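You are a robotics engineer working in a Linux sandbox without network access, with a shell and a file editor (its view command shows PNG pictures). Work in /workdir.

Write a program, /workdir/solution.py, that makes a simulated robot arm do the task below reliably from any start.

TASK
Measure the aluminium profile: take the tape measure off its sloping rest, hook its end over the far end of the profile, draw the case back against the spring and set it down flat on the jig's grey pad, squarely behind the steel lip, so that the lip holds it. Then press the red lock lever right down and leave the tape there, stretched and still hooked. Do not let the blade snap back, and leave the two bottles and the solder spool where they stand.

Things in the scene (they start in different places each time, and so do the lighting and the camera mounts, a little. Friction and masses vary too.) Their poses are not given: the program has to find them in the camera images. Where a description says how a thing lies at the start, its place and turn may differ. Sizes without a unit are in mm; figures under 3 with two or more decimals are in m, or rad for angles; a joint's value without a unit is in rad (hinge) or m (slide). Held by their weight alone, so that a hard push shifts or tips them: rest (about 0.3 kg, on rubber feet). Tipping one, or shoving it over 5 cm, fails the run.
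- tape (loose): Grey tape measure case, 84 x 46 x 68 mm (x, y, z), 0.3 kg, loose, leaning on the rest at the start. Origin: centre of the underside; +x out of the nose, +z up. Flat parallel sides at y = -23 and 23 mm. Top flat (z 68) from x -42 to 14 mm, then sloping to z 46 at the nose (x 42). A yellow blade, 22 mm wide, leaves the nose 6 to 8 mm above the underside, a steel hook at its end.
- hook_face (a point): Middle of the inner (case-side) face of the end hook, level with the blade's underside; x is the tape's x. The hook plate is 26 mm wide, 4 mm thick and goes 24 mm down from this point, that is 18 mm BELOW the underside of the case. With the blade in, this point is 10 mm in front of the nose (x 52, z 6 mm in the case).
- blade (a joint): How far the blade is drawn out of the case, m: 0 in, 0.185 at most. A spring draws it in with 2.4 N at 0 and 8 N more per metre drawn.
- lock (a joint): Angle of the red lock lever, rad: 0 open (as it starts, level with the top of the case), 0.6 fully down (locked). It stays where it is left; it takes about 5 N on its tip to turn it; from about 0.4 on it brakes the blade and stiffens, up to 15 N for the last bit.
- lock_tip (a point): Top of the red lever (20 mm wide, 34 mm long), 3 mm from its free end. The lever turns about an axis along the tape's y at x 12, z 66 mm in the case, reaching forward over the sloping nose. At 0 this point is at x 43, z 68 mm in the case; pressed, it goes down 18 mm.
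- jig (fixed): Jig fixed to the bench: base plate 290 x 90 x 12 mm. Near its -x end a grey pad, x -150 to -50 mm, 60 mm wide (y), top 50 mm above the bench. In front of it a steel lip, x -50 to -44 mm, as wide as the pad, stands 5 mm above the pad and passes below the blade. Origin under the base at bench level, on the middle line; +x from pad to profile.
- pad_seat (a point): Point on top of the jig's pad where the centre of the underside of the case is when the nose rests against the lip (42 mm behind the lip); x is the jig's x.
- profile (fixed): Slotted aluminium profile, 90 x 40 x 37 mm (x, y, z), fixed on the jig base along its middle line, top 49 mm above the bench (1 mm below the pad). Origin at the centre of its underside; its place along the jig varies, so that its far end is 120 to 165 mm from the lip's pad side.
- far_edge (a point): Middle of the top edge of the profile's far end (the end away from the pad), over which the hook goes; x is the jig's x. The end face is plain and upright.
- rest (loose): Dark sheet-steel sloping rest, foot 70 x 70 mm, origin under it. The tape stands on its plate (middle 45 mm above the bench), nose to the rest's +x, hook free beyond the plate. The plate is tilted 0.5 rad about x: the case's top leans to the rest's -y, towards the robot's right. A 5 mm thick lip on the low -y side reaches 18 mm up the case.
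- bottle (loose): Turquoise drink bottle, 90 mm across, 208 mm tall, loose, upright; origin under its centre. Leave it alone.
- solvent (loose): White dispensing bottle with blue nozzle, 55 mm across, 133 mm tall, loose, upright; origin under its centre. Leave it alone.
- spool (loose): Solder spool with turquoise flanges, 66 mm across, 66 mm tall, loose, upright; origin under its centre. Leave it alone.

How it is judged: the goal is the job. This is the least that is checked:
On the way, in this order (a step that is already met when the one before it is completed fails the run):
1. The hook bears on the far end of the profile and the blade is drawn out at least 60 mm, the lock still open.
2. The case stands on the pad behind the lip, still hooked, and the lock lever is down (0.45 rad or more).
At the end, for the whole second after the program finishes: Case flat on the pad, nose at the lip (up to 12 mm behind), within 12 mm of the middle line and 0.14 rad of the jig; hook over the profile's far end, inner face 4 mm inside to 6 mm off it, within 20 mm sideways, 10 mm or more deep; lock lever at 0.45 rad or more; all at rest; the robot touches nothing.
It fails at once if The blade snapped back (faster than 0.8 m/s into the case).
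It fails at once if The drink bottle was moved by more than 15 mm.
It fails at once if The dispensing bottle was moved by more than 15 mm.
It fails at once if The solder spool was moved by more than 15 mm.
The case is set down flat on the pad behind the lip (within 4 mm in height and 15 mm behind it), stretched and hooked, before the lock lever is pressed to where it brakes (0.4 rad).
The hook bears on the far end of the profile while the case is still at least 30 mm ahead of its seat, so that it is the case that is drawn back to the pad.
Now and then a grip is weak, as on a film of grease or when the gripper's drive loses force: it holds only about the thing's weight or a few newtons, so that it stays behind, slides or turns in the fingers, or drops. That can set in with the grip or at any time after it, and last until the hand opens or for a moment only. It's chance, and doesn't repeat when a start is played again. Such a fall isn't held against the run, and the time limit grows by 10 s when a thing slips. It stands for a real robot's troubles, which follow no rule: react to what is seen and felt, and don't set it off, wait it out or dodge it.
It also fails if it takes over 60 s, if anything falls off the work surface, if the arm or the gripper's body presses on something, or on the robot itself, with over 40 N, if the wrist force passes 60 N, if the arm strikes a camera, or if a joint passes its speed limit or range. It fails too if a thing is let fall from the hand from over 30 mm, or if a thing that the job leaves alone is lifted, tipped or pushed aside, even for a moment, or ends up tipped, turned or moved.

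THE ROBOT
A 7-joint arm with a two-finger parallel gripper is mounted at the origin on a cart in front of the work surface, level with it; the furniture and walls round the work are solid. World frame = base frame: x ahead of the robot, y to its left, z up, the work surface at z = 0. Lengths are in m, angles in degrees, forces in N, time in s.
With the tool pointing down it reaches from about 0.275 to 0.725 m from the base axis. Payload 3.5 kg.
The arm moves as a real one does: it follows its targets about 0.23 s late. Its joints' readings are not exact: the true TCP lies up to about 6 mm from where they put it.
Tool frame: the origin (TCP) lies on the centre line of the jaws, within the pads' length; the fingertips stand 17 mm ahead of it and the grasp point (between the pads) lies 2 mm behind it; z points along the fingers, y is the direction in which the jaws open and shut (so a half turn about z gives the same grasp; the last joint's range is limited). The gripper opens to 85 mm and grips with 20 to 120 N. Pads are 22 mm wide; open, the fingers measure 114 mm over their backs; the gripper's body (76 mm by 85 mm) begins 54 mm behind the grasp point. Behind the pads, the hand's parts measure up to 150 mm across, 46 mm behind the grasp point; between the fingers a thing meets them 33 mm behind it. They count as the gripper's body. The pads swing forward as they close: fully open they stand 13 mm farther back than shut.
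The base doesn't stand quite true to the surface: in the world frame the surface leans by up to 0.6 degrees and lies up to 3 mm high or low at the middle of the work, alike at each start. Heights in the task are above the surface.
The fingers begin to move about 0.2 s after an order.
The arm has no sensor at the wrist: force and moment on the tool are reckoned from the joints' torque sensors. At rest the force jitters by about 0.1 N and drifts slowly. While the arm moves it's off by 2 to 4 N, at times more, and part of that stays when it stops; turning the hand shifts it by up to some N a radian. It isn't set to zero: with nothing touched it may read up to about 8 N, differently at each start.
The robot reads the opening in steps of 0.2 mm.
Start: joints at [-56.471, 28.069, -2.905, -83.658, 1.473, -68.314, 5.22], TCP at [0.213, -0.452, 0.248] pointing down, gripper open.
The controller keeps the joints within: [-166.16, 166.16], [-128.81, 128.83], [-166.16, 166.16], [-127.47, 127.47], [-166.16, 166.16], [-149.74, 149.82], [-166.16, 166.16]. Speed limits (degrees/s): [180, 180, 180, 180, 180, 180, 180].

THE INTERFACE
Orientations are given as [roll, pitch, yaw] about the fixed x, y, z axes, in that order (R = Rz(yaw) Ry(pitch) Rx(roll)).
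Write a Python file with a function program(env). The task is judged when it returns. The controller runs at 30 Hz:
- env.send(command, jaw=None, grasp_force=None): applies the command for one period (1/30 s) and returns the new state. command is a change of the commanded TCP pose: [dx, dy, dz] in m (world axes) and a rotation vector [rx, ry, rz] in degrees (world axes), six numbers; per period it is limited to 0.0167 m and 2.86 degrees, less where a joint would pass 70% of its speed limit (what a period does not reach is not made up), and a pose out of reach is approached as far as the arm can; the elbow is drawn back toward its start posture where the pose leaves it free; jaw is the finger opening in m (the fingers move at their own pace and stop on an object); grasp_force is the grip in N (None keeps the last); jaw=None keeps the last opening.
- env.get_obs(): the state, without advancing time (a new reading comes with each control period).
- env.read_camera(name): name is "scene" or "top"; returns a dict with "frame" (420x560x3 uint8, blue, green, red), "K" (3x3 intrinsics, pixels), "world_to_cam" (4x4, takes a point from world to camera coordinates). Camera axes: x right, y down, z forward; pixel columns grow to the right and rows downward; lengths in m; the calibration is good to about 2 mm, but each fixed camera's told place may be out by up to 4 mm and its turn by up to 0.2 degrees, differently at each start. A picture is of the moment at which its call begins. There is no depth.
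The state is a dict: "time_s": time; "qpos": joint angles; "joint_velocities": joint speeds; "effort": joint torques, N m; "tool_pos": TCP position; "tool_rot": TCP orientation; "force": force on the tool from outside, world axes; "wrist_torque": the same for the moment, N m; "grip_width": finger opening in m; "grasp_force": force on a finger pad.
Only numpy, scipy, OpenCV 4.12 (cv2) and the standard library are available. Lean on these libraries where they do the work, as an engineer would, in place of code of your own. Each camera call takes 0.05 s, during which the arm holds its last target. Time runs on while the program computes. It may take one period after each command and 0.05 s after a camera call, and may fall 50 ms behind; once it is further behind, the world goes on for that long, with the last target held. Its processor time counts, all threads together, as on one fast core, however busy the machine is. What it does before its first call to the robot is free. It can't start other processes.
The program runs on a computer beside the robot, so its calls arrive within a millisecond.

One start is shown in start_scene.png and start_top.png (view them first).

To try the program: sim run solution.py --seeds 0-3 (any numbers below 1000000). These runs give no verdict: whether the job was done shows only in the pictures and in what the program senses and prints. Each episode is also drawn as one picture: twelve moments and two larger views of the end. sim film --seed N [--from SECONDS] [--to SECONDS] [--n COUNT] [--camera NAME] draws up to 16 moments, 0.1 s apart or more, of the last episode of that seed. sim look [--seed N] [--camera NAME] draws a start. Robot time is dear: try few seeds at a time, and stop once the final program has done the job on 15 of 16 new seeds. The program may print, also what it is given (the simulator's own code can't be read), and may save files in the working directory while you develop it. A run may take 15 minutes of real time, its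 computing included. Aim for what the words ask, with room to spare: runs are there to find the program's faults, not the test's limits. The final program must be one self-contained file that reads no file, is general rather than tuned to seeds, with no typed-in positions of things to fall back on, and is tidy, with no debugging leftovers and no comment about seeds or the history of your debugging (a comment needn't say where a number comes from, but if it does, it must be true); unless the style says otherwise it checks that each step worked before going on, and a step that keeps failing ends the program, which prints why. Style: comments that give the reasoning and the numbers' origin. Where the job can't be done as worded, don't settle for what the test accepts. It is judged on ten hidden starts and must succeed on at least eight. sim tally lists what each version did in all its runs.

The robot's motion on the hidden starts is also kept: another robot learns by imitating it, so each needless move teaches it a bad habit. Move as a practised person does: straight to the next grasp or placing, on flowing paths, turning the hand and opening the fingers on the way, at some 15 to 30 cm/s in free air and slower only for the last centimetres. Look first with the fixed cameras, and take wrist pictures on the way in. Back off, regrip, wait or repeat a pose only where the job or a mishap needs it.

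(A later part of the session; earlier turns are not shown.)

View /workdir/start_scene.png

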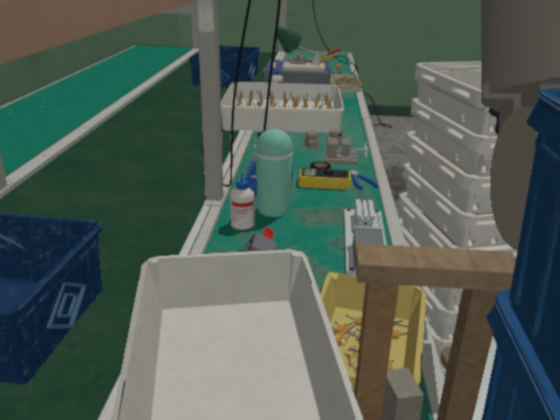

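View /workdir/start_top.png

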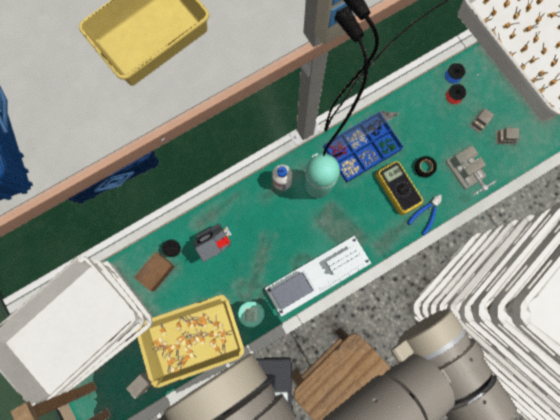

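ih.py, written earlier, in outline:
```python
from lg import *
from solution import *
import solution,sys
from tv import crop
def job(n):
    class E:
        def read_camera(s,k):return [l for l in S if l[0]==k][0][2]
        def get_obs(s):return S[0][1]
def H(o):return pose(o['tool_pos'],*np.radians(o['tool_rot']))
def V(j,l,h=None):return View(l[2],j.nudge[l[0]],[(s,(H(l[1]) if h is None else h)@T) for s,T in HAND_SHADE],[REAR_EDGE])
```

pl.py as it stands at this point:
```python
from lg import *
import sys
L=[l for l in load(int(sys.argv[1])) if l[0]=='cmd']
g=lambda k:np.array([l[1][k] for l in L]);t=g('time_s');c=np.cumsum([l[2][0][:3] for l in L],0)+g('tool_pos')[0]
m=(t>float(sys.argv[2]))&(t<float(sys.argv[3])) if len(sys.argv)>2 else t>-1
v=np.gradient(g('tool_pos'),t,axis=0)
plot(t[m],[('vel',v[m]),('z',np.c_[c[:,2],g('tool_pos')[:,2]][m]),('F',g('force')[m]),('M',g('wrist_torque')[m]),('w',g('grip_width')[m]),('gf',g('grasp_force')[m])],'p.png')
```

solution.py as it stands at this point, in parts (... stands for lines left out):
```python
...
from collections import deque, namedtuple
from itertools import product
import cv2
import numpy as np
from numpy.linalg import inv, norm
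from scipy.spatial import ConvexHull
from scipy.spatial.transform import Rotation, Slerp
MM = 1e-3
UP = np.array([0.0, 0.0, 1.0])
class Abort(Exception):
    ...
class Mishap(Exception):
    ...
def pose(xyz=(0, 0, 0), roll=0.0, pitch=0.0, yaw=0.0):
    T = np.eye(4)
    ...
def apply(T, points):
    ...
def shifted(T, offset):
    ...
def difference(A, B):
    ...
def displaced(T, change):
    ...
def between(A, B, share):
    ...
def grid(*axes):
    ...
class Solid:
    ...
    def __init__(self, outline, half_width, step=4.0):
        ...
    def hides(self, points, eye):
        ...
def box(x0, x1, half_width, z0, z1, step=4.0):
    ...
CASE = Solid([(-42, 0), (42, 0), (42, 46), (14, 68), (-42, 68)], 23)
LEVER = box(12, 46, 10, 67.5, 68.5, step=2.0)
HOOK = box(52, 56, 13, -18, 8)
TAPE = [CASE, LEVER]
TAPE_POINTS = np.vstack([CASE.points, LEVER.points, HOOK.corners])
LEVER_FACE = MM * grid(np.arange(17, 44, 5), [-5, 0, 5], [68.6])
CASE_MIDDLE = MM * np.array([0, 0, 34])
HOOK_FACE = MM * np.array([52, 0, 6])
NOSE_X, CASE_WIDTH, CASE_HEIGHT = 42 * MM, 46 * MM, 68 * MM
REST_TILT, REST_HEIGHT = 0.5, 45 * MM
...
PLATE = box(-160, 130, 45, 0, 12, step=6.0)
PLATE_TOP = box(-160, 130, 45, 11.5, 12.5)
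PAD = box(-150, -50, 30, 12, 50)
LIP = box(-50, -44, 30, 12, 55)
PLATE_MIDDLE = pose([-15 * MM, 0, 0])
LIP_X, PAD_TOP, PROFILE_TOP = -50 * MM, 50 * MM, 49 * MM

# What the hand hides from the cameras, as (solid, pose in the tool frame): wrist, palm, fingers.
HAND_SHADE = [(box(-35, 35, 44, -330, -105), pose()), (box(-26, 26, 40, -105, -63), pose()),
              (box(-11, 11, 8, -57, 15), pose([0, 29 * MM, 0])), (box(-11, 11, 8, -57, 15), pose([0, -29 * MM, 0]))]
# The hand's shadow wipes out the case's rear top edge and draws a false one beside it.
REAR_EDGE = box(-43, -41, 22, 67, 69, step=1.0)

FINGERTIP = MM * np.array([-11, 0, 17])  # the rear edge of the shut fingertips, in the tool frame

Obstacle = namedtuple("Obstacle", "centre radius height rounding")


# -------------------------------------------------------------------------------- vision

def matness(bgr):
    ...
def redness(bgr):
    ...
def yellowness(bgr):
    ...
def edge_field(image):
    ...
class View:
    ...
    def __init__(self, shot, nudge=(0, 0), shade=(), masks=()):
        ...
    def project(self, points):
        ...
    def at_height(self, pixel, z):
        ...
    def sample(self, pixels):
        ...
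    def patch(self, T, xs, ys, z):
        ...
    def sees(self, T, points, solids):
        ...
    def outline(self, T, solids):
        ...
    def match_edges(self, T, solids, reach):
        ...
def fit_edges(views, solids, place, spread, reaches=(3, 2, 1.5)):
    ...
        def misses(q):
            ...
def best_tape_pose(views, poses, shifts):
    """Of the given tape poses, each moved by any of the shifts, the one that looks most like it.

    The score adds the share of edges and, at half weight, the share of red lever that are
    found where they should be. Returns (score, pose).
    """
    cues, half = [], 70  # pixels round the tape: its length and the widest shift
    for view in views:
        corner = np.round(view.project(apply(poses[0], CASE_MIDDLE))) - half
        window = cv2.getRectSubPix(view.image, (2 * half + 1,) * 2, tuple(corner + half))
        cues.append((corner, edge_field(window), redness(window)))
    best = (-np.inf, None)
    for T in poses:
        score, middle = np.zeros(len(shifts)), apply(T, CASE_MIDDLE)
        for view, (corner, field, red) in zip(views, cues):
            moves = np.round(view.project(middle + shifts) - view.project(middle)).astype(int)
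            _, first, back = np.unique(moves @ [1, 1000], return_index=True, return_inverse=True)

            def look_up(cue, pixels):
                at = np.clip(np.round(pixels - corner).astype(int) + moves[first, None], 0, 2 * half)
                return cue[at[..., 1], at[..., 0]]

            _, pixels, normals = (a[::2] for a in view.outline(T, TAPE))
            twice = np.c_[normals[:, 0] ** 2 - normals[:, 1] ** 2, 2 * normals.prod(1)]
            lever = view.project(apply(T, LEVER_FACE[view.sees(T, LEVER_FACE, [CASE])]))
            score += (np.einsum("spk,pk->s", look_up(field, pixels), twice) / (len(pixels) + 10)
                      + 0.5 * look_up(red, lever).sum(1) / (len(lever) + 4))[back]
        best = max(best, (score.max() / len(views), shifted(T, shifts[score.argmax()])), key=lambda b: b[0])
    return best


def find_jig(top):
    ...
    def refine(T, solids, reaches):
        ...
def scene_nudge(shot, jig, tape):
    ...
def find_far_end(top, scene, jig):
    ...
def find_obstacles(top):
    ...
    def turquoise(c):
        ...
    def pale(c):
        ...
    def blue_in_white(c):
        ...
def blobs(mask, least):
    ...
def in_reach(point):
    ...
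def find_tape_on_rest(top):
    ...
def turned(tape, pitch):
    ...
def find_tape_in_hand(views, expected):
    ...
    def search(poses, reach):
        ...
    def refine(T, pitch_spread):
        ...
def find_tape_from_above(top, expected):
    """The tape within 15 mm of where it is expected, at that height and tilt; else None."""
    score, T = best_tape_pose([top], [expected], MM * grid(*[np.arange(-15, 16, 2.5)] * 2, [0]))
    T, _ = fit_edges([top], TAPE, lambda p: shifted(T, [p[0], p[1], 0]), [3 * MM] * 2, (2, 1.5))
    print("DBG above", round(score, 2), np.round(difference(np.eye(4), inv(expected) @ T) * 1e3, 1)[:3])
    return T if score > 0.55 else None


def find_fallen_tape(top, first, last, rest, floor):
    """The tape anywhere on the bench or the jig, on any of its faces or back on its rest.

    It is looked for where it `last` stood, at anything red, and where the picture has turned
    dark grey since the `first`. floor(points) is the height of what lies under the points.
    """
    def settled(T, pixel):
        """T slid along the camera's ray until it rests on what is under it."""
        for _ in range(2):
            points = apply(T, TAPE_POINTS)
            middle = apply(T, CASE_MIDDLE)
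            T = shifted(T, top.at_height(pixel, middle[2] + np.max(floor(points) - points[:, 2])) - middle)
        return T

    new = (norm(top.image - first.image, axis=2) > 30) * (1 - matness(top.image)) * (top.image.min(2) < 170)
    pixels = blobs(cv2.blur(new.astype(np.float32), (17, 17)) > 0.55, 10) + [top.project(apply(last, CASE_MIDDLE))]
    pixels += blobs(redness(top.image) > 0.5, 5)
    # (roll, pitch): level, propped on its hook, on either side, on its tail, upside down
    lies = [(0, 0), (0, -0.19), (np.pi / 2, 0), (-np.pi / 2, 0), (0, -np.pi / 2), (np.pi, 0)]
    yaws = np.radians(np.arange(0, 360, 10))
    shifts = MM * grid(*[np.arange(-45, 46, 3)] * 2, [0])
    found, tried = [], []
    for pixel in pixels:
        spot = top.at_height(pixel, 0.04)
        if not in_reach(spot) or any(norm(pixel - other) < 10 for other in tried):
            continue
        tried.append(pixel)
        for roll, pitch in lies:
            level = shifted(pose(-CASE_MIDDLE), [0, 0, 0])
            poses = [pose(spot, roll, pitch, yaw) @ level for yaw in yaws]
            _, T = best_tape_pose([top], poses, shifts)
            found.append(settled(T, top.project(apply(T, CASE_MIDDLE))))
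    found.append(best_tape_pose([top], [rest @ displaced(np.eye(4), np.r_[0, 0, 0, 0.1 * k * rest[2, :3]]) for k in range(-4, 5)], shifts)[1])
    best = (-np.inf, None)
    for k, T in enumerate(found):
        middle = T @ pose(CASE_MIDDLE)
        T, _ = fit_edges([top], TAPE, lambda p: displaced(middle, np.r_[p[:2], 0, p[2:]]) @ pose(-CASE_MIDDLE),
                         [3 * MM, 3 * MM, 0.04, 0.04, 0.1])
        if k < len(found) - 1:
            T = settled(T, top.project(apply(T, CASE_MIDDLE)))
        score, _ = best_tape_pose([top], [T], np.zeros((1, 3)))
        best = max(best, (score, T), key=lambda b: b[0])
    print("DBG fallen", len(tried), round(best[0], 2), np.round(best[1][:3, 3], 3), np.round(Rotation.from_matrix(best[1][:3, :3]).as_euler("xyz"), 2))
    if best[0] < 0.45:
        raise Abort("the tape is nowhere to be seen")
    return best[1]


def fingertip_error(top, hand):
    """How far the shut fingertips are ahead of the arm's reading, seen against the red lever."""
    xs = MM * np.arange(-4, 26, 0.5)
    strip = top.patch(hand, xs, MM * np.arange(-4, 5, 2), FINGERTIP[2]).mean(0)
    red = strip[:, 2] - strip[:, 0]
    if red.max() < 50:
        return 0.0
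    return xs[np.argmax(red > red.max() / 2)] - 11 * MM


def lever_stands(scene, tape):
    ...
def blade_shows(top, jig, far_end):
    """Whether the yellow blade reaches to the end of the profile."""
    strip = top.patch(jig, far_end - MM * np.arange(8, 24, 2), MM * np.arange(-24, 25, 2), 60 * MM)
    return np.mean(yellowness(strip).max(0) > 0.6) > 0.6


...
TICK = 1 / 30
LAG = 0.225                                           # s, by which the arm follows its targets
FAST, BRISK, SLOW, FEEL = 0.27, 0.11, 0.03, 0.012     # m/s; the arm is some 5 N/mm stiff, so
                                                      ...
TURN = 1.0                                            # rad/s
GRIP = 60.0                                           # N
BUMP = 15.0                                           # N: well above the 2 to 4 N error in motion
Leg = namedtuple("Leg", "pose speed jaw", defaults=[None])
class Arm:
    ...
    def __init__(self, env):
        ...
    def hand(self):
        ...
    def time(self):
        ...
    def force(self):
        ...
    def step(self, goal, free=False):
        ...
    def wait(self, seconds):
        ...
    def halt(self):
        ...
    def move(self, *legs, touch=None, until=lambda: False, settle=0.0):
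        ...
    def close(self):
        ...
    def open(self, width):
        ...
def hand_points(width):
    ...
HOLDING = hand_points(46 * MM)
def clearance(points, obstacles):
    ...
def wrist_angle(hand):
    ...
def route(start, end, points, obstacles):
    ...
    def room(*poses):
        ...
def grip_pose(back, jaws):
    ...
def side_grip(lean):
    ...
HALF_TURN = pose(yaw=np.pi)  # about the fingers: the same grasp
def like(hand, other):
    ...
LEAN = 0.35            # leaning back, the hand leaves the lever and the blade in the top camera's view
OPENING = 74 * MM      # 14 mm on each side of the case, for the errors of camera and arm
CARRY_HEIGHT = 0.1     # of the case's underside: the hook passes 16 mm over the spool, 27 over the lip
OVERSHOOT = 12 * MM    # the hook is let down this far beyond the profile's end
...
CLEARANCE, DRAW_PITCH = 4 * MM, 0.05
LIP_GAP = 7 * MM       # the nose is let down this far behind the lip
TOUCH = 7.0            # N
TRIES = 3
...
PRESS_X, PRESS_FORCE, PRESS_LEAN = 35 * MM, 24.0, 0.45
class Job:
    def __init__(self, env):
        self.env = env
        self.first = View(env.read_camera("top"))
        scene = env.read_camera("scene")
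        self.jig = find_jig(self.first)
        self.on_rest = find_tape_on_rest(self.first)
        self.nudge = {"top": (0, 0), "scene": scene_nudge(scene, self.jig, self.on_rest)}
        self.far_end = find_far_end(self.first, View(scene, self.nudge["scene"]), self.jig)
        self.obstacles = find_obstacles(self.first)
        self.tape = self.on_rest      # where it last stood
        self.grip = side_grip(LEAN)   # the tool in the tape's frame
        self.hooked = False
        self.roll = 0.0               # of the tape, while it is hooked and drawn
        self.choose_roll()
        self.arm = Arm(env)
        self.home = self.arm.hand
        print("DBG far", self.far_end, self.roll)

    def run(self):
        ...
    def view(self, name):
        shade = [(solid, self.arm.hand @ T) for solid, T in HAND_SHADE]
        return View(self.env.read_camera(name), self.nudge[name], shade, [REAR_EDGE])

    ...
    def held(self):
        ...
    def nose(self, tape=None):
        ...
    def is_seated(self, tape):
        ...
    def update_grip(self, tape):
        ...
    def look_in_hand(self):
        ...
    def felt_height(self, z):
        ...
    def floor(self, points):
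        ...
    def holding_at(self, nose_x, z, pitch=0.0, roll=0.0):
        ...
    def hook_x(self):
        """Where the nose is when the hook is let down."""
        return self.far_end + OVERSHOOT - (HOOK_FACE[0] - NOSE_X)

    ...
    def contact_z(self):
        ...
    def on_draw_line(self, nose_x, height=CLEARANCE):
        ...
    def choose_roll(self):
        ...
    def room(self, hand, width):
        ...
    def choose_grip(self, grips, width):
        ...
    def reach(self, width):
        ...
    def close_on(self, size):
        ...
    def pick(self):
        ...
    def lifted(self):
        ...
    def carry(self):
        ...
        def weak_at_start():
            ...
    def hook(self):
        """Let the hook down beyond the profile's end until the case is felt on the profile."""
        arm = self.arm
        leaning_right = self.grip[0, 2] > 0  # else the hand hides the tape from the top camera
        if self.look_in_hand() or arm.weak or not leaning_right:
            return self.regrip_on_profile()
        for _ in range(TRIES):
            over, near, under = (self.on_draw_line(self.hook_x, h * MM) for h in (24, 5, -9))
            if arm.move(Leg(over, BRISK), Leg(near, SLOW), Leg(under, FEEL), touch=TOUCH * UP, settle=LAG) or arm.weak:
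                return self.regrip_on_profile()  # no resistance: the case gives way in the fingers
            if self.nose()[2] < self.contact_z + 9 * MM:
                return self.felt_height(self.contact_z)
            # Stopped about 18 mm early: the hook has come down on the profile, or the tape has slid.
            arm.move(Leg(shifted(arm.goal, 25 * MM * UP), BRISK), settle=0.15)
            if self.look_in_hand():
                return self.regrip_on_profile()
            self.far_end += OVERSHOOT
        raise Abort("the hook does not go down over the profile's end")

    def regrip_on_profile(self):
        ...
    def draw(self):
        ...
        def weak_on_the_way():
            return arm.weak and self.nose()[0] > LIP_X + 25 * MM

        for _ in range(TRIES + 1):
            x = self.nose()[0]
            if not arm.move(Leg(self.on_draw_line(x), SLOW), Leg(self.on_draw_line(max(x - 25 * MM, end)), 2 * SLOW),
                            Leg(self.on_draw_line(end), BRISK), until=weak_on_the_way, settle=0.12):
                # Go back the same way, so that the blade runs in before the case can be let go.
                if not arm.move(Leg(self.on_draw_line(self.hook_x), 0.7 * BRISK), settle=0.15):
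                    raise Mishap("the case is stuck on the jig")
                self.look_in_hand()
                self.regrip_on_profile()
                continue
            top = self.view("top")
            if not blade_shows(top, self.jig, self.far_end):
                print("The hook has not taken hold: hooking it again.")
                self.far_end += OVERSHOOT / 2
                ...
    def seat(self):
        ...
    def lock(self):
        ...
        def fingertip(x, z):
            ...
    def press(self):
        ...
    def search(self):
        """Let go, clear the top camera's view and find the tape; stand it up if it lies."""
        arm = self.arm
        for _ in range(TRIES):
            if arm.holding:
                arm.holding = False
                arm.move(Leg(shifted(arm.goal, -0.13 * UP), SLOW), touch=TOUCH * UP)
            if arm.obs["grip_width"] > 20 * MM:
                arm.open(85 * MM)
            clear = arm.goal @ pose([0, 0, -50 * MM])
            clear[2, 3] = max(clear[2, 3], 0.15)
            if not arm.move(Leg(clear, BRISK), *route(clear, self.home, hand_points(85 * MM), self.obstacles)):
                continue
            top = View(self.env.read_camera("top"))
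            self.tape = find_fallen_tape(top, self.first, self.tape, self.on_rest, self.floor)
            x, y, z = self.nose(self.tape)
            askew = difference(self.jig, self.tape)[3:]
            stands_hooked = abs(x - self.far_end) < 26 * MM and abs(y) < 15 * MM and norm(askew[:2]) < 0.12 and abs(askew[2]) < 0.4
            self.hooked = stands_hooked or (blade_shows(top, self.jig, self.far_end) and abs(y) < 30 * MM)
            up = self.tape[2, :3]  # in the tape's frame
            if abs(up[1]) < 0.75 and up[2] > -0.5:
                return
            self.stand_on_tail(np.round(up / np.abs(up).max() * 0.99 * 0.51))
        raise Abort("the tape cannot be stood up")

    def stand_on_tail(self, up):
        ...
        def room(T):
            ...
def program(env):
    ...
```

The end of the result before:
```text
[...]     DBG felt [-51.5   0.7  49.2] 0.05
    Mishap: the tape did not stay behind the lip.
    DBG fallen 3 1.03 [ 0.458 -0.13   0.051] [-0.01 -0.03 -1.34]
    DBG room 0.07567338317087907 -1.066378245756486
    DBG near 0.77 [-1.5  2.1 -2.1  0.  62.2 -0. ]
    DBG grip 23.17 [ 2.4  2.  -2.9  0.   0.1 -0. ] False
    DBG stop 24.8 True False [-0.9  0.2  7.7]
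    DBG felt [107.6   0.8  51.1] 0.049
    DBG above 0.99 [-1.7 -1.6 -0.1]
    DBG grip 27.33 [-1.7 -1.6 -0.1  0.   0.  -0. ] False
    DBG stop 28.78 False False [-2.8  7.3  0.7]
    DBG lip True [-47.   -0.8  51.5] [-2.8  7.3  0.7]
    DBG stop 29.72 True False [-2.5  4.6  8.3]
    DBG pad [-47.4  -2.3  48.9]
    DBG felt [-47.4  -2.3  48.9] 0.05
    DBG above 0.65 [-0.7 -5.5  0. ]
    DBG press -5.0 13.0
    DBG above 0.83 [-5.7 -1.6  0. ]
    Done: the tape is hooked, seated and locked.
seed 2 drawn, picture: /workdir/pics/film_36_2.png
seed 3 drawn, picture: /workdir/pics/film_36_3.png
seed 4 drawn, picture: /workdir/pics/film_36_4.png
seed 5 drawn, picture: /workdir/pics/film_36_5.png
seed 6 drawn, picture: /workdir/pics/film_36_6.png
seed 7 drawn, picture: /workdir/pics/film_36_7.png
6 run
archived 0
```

```bash
cd /workdir; cat > bl.py <<'E'
from ih import *
R=[]
for n in range(2,8):
    j,L,S=job(n);T=[l for l in S if l[0]=='top']
    for l in T[2:4]:
        v=V(j,l);a=v.patch(j.jig,np.arange(-.13,.15,.0006),np.arange(.04,-.04,-.0006),.06)
        y=yellowness(a);a=np.vstack([a,np.dstack([y*255]*3)])
        cv2.line(a,(int((j.far_end+.13)/.0006),0),(int((j.far_end+.13)/.0006),30),(0,0,255));cv2.putText(a,'%d %.1f'%(n,l[1]['time_s']),(5,160),0,.6,(0,0,255),2)
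        R.append(a.clip(0,255).astype('u1'))
cv2.imwrite('p.png',np.vstack([np.hstack(R[i:i+4]) for i in range(0,12,4)]))
E
python3 bl.py; python3 pl.py 2 3 28; cp p.png p1.png; python3 bl.py
```

View /workdir/p.png

View /workdir/p1.png

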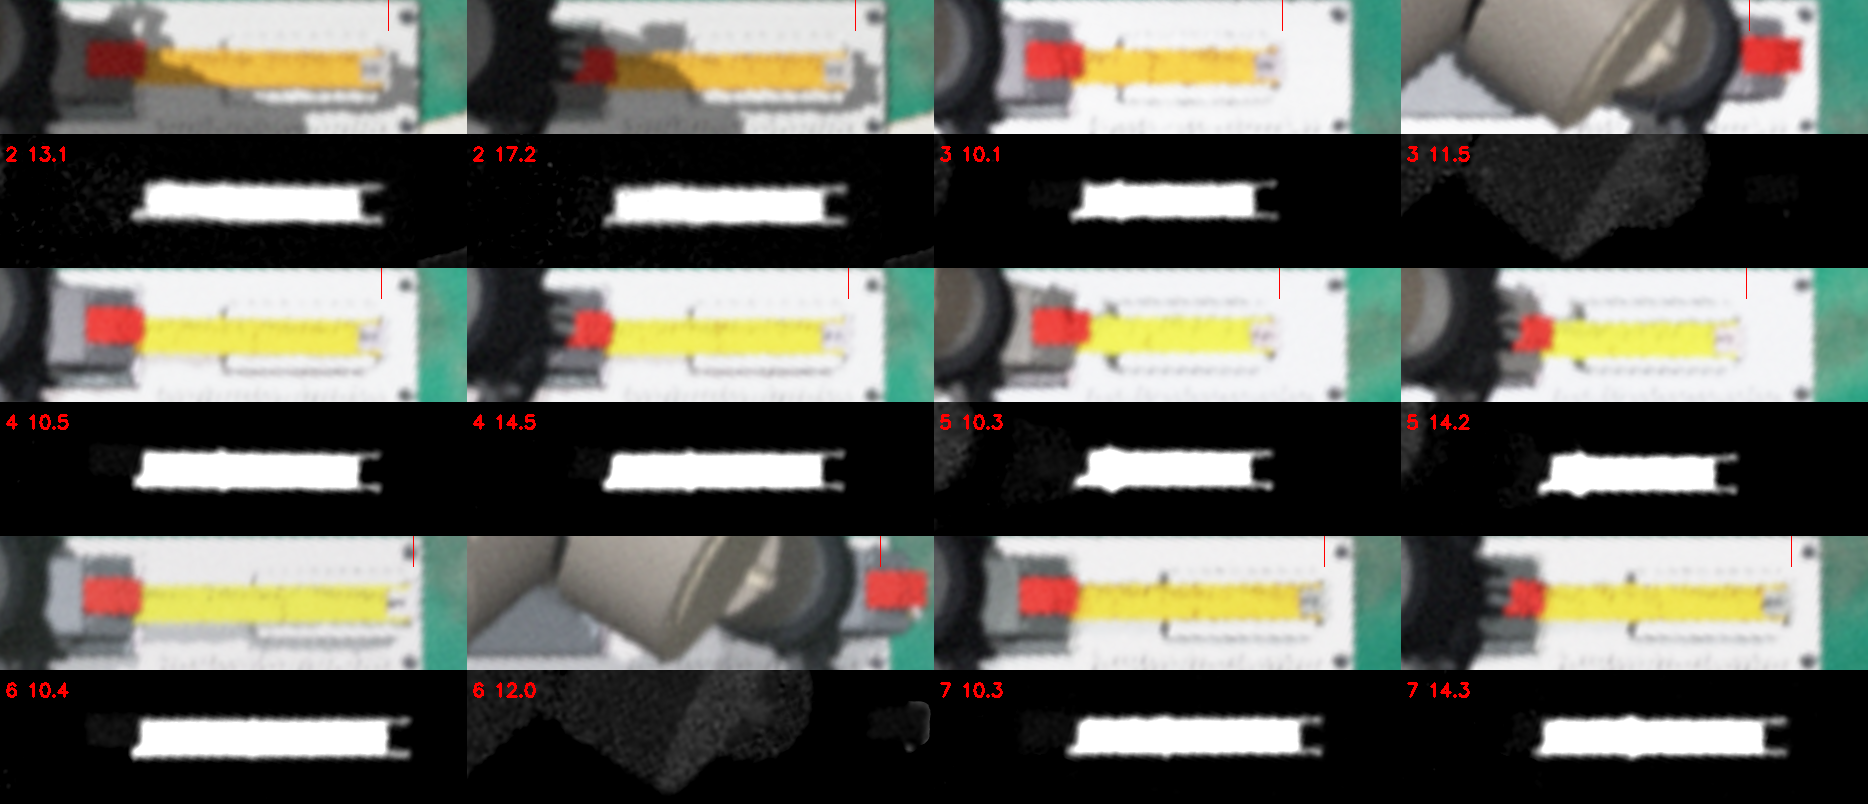

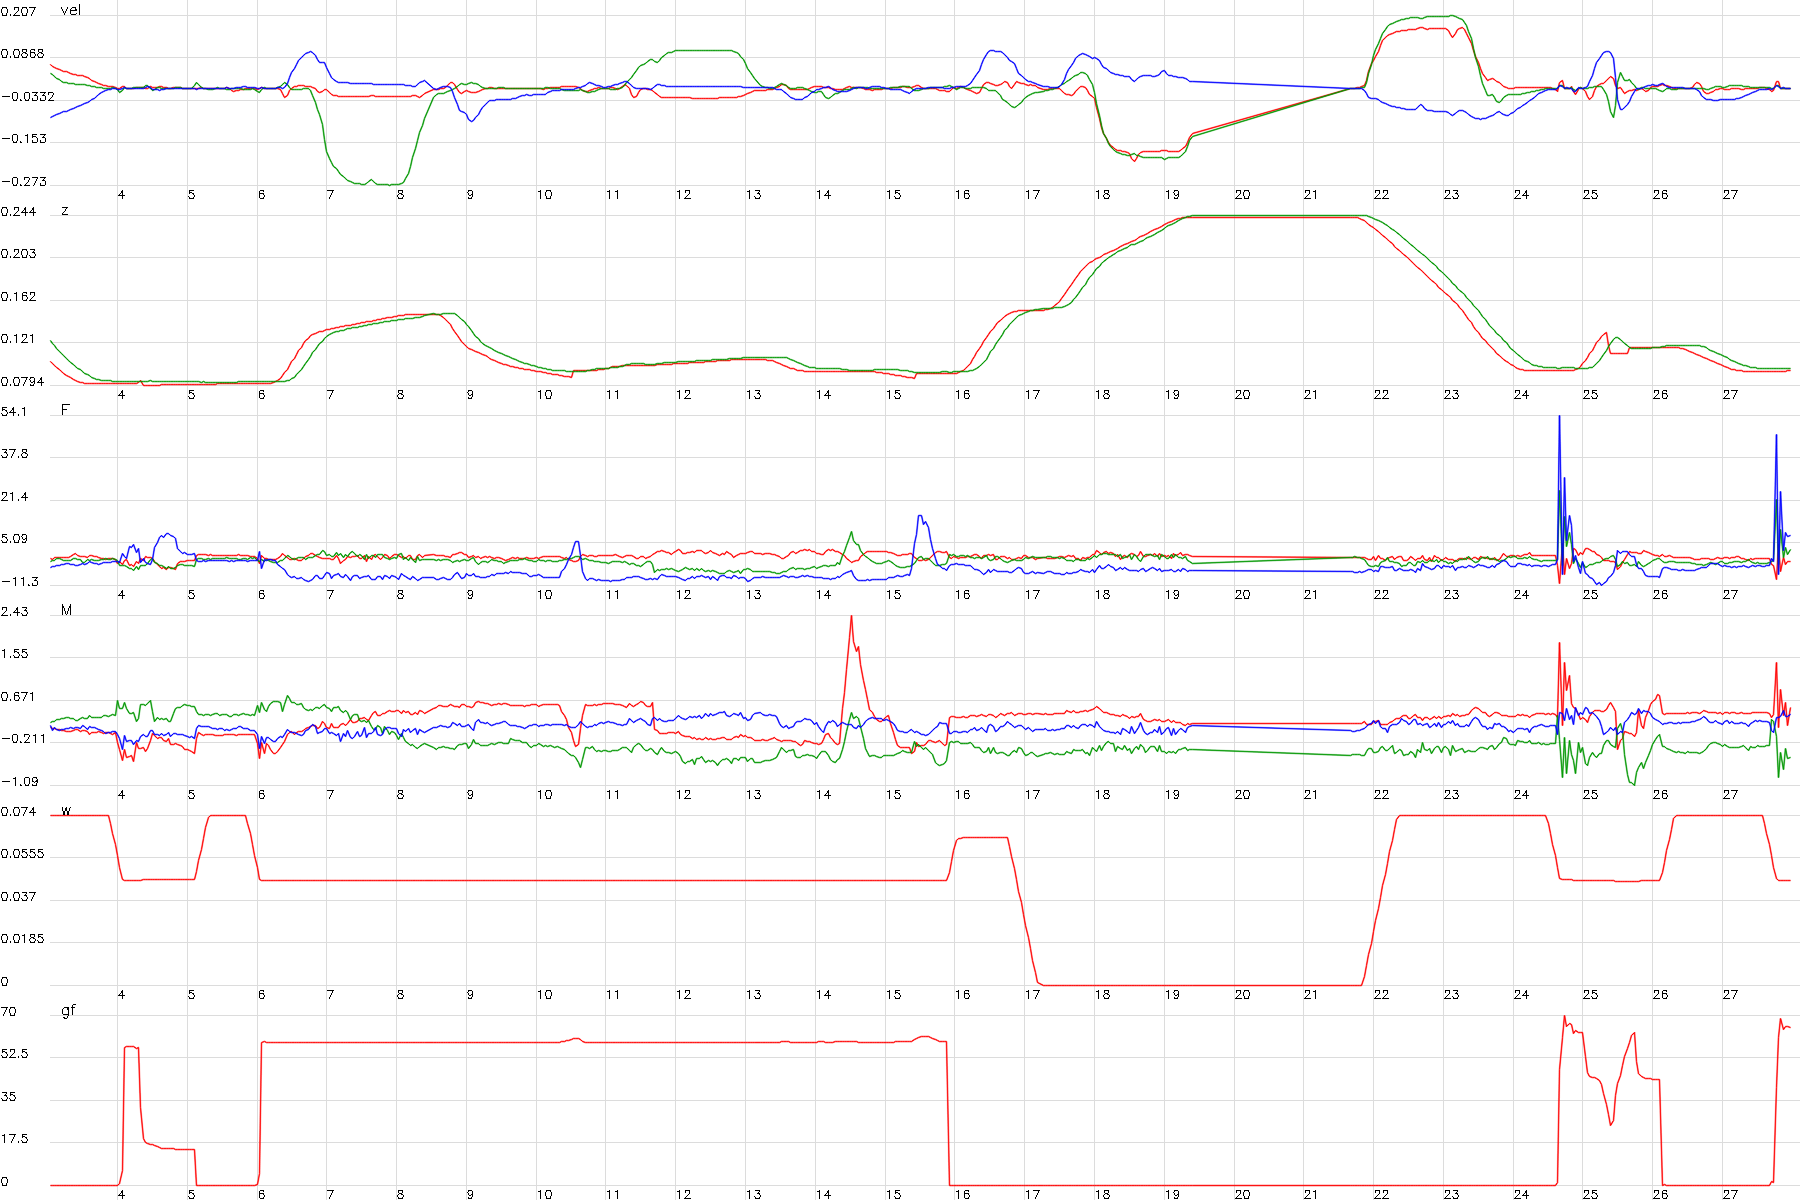

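```bash
cd /workdir; python3 - <<'E'
s=open('solution.py').read()
def cut(a,b,new):
    global s
    i=s.index(a);j=s.index(b,i) if b else len(s);s=s[:i]+new+s[j:]
def rep(a,b):
    global s
    assert a in s,a
    s=s.replace(a,b)
rep('''"""Whether the yellow blade reaches to the end of the profile."""
    strip = top.patch(jig, far_end - MM * np.arange(8, 24, 2)''','''"""Whether the yellow blade is out to the profile's end; the hook's tab covers its last 12 mm."""
    strip = top.patch(jig, far_end - MM * np.arange(24, 40, 2)''')
rep("> 0.6) > 0.6","> 0.6) > 0.4")
rep("return self.far_end + OVERSHOOT -","return self.far_end + self.overshoot -")
rep("self.far_end += OVERSHOOT / 2","self.overshoot += OVERSHOOT / 2")
rep("self.far_end += OVERSHOOT\n","self.overshoot += OVERSHOOT\n")
rep("        self.hooked = False\n","        self.hooked = False\n        self.overshoot = OVERSHOOT\n")
rep('''REAR_EDGE = box(-43, -41, 22, 67, 69, step=1.0)
''','''REAR_EDGE = box(-43, -41, 22, 67, 69, step=1.0)
# Seen from behind, the palm cuts off the lever's end at a place too uncertain to go by.
LEVER_END = box(28, 47, 11, 67, 69, step=1.0)
''')
rep("shade, [REAR_EDGE])","shade, [REAR_EDGE, LEVER_END] if name == \"scene\" else [REAR_EDGE])")
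rep("view.sees(T, LEVER_FACE, [CASE])","view.sees(T, LEVER_FACE, [CASE])")
cut("def find_fallen_tape","def fingertip_error",'''def find_fallen_tape(top, first, last, on_rest, floor, body):
    """The tape anywhere on the bench or the jig, on any of its faces, or back on its rest.

    It is looked for where it `last` stood, and where the picture has turned grey or red since
    the `first`. From above its height and tilt do not show; they follow from letting the points
    `body` sink onto floor(points), the height of what lies under them.
    """
    def settled(T):
        middle = apply(T, CASE_MIDDLE)
        pixel = top.project(middle)
        tilts = Rotation.from_rotvec(grid(*[np.arange(-12, 13) * 0.024] * 2, [0])).as_matrix()
        spokes = (apply(T, body) - middle) @ tilts.transpose(0, 2, 1)
        for _ in range(2):  # its place in the picture depends a little on its height
            heights = (floor((middle + spokes).reshape(-1, 3)).reshape(len(tilts), -1) - spokes[..., 2]).max(1)
            middle = top.at_height(pixel, heights.min())
        out = pose(middle)
        out[:3, :3] = tilts[heights.argmin()] @ T[:3, :3]
        return out @ pose(-CASE_MIDDLE)

    def refined(T):
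        score, T = best_tape_pose([top], [T], MM * grid(*[np.arange(-6, 7, 1.5)] * 2, [0]))
        middle = T @ pose(CASE_MIDDLE)
        T, _ = fit_edges([top], TAPE, lambda p: displaced(middle, np.r_[p[:2], 0, 0, 0, p[2]]) @ pose(-CASE_MIDDLE),
                         [3 * MM, 3 * MM, 0.1])
        return best_tape_pose([top], [T], np.zeros((1, 3)))

    changed = norm(top.image - first.image, axis=2) > 30
    grey = (changed * (1 - matness(top.image)) * (top.image.min(2) < 170)).astype(np.float32)
    pixels = blobs(cv2.blur(grey, (17, 17)) > 0.6, 10) + [top.project(apply(last, CASE_MIDDLE))]
    pixels += blobs(changed & (redness(top.image) > 0.5), 10)
    # (roll, pitch): upright, on either side, on its tail, upside down
    lies = [(0, -0.1), (np.pi / 2, 0), (-np.pi / 2, 0), (0, -np.pi / 2), (np.pi, 0)]
    shifts = MM * grid(*[np.arange(-36, 37, 3)] * 2, [0])
    rough, tried = [], []
    for pixel in pixels:
        spot = top.at_height(pixel, 0.05)
        if in_reach(spot) and all(norm(pixel - other) > 10 for other in tried):
            tried.append(pixel)
            for roll, pitch in lies:
                poses = [pose(spot, roll, pitch, yaw) @ pose(-CASE_MIDDLE) for yaw in np.radians(np.arange(0, 360, 12))]
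                rough.append(best_tape_pose([top], poses, shifts))
    found = [refined(settled(T)) for _, T in sorted(rough, key=lambda f: -f[0])[:5]]
    askew = [displaced(on_rest, np.r_[0, 0, 0, 0, 0, yaw]) for yaw in np.arange(-3, 4) * 0.1]
    found.append(refined(best_tape_pose([top], askew, shifts)[1]))
    score, T = max(found, key=lambda f: f[0])
    print("DBG fallen", len(tried), np.round([f[0] for f in found], 2), np.round(T[:3, 3], 3), np.round(Rotation.from_matrix(T[:3, :3]).as_euler("xyz"), 2))
    if score < 0.45:
        raise Abort("the tape is nowhere to be seen")
    return T


''')
cut("            if not arm.move(Leg(clear, BRISK)","            up = self.tape[2",'''            if not arm.move(Leg(clear, BRISK), *route(clear, self.home, hand_points(85 * MM), self.obstacles), settle=0.1):
                continue
            top = View(self.env.read_camera("top"))
            stretched = blade_shows(top, self.jig, self.far_end)
            body = CASE.points[::2] if stretched else np.vstack([CASE.points[::2], CASE.corners, HOOK.corners])
            self.tape = find_fallen_tape(top, self.first, self.tape, self.on_rest, self.floor, body)
            # Standing on the profile's end it may be hooked with the blade too short to show.
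            x, y, _ = self.nose(self.tape)
            askew = difference(self.jig, self.tape)[3:]
            at_end = -45 * MM < x - self.far_end < 25 * MM and norm(askew[:2]) < 0.12 and abs(askew[2]) < 0.4
            self.hooked = (stretched or at_end) and abs(y) < 25 * MM
''')
open('solution.py','w').write(s)
s=open('ih.py').read()
s=s.replace("[REAR_EDGE])","[REAR_EDGE]+[LEVER_END]*(l[0]=='scene'))")
open('ih.py','w').write(s)
E
cat > ih3.py <<'E'
from ih import *
import time
for n in range(2,8):
    solution.print=lambda *a:None
    j,L,S=job(n)
    solution.print=lambda *a:print('   ',*a)
    print(n,'blade',[int(blade_shows(V(j,l),j.jig,j.far_end)) for l in S if l[0]=='top'])
    for k in range(2,len(S)-1):
        if S[k][0]=='scene' and S[k+1][0]=='top' and S[k][1]['time_s']<19:
            h=H(S[k][1]);find_tape_in_hand([V(j,S[k]),V(j,S[k+1],h)],shifted(h@inv(j.grip),[0,0,.003]))
    for l in S[2:]:
        h=H(l[1])
        if l[0]=='top' and l[1]['grip_width']<.01 and h[2,3]<.17:
            T=j.jig@pose([-.092,0,.05]);print('    tip',round(l[1]['time_s'],1),fingertip_error(V(j,l),h),np.round(apply(inv(T)@h,FINGERTIP),4));find_tape_from_above(V(j,l),T)
        if l[0]=='top' and h[2,3]>.22:
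            t=time.process_time();T=find_fallen_tape(View(l[2]),j.first,j.tape,j.on_rest,j.floor,CASE.points[::2]);print('    ',j.nose(T),time.process_time()-t)
t0,t1=[l[1]['time_s'] for l in S if l[0]=='top'][-2:]
C=[l[1] for l in L if l[0]=='cmd' and t0<l[1]['time_s']<t1];f0=C[0]['force']
print([(*(apply(inv(j.jig)@H(o),[-.011,0,.017])[[0,2]]*1e3+[92,-50]).round(1).tolist(),round(float((o['force']-f0)[2]))) for o in C[22:75]])
E
OMP_NUM_THREADS=1 python3 ih3.py
```

```text
2 blade [0, 0, 1, 1, 1, 0, 1, 0, 1, 0, 1, 0, 1, 0]
    DBG near 0.78 [ 1.8  1.4  1.5 -0.  29.5  0. ]
    tip 17.2 -0.004999999999999999 [ 0.0104 -0.0012  0.0829]
    DBG above 0.66 [-0.4 -3.2  0. ]
    DBG fallen 3 [0.95 0.68 0.69 0.62 0.61 0.21] [ 0.462 -0.187  0.05 ] [ 0.01 -0.   -1.36]
     [-0.04994419 -0.00279025  0.05025952] 1.552108585
3 blade [0, 0, 1, 0, 1, 0, 1, 0, 1, 0]
    DBG near 0.89 [-0.5 -2.   1.7  0.  39.7 -0. ]
    DBG near 0.91 [-1.1 -0.6  1.8 -0.  44.3 -0. ]
    DBG near 0.88 [-0.7 -0.6  1.2 -0.  40.4  0. ]
4 blade [0, 0, 1, 1, 1, 0, 1, 1, 1, 0, 0, 1, 0, 1, 0]
    DBG near 0.8 [ 1.7 -6.4  0.6  0.  30.1 -0. ]
    tip 14.5 -0.0075 [0.0096 0.0064 0.0821]
    DBG above 0.74 [-1.2 -1.3  0. ]
    DBG fallen 6 [1.02 0.49 0.66 0.46 0.51 0.22] [ 0.49  -0.156  0.05 ] [ 0.01 -0.   -1.32]
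     [-0.05092476 -0.00044417  0.05025952] 2.7331169309999996
    tip 33.6 -0.0075 [0.0101 0.0042 0.0825]
    DBG above 0.72 [-1.1 -2.9  0. ]
    DBG fallen 6 [0.98 0.43 0.61 0.35 0.47 0.22] [ 0.486 -0.158  0.05 ] [ 0.01 -0.   -1.26]
     [-0.0502421  -0.0016641   0.05025952] 2.718015234
5 blade [0, 0, 1, 1, 1, 0, 0, 1, 0, 1, 0, 1, 0, 1, 0]
    DBG near 0.89 [-3.1 -1.7 -0.6  0.  49.  -0. ]
    tip 14.2 -0.006499999999999999 [ 0.0102 -0.0004  0.0824]
    DBG above 0.63 [-1.2 -3.6  0. ]
    DBG fallen 5 [0.93 0.73 0.55 0.66 0.52 0.26] [ 0.484 -0.236  0.05 ] [ 0.01 -0.   -1.17]
     [-0.05118625 -0.00132217  0.05025952] 2.4466241649999994
6 blade [0, 0, 1, 0, 1, 0, 1, 0, 1, 0]
    DBG near 0.86 [-1.2 -1.1  1.4 -0.  27.5 -0. ]
    DBG near 0.86 [-2.1  0.6  0.6  0.  60.7  0. ]
    DBG near 0.88 [-2.2  0.5  0.5 -0.  69.  -0. ]
7 blade [0, 0, 1, 1, 1, 0, 1, 1, 1]
    DBG near 0.86 [-1.3 -0.8 -0.  -0.  74.1 -0. ]
    tip 14.3 -0.004999999999999999 [0.0097 0.0015 0.0821]
    DBG above 0.69 [-1.  -0.9  0. ]
    DBG fallen 3 [0.97 0.55 0.45 0.55 0.4  0.23] [ 0.457 -0.128  0.05 ] [ 0.01 -0.   -1.28]
     [-0.05090159  0.00010229  0.05025952] 1.6621346129999992
    tip 31.4 -0.004999999999999999 [ 0.0106 -0.0023  0.0826]
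    DBG above 0.61 [-0.9 -7.7  0. ]
[(35.6, 78.8, 2), (36.6, 78.2, 2), (37.4, 77.8, 2), (37.9, 77.3, 1), (38.3, 77.0, 1), (38.6, 76.7, 1), (38.8, 76.5, 1), (38.9, 76.2, 1), (39.1, 75.8, 2), (39.2, 75.4, 2), (39.3, 74.9, 2), (39.3, 74.4, 2), (39.4, 73.8, 2), (39.5, 73.2, 2), (39.6, 72.5, 2), (39.6, 71.7, 2), (39.6, 70.9, 2), (39.7, 70.2, 3), (39.9, 69.6, 6), (39.9, 69.0, 6), (39.9, 68.3, 6), (39.9, 67.5, 6), (39.9, 66.7, 6), (39.9, 66.0, 6), (39.8, 65.2, 5), (39.7, 64.4, 6), (39.7, 63.7, 5), (39.6, 63.0, 6), (39.5, 62.3, 6), (39.4, 61.5, 7), (39.3, 60.8, 8), (39.2, 60.2, 8), (39.3, 59.5, 8), (39.3, 58.9, 10), (39.4, 58.4, 13), (39.5, 58.1, 16), (39.7, 57.7, 19), (39.9, 57.3, 21), (40.0, 56.9, 23), (40.2, 56.6, 25), (40.3, 56.2, 27), (40.4, 56.0, 29), (40.5, 55.7, 30), (40.6, 55.5, 32), (40.7, 55.3, 33), (40.7, 55.2, 33), (40.7, 55.2, 33), (40.7, 55.3, 32), (40.7, 55.3, 31), (40.6, 55.4, 27), (40.2, 55.9, 22), (39.4, 56.8, 16), (38.4, 57.9, 6)]
```

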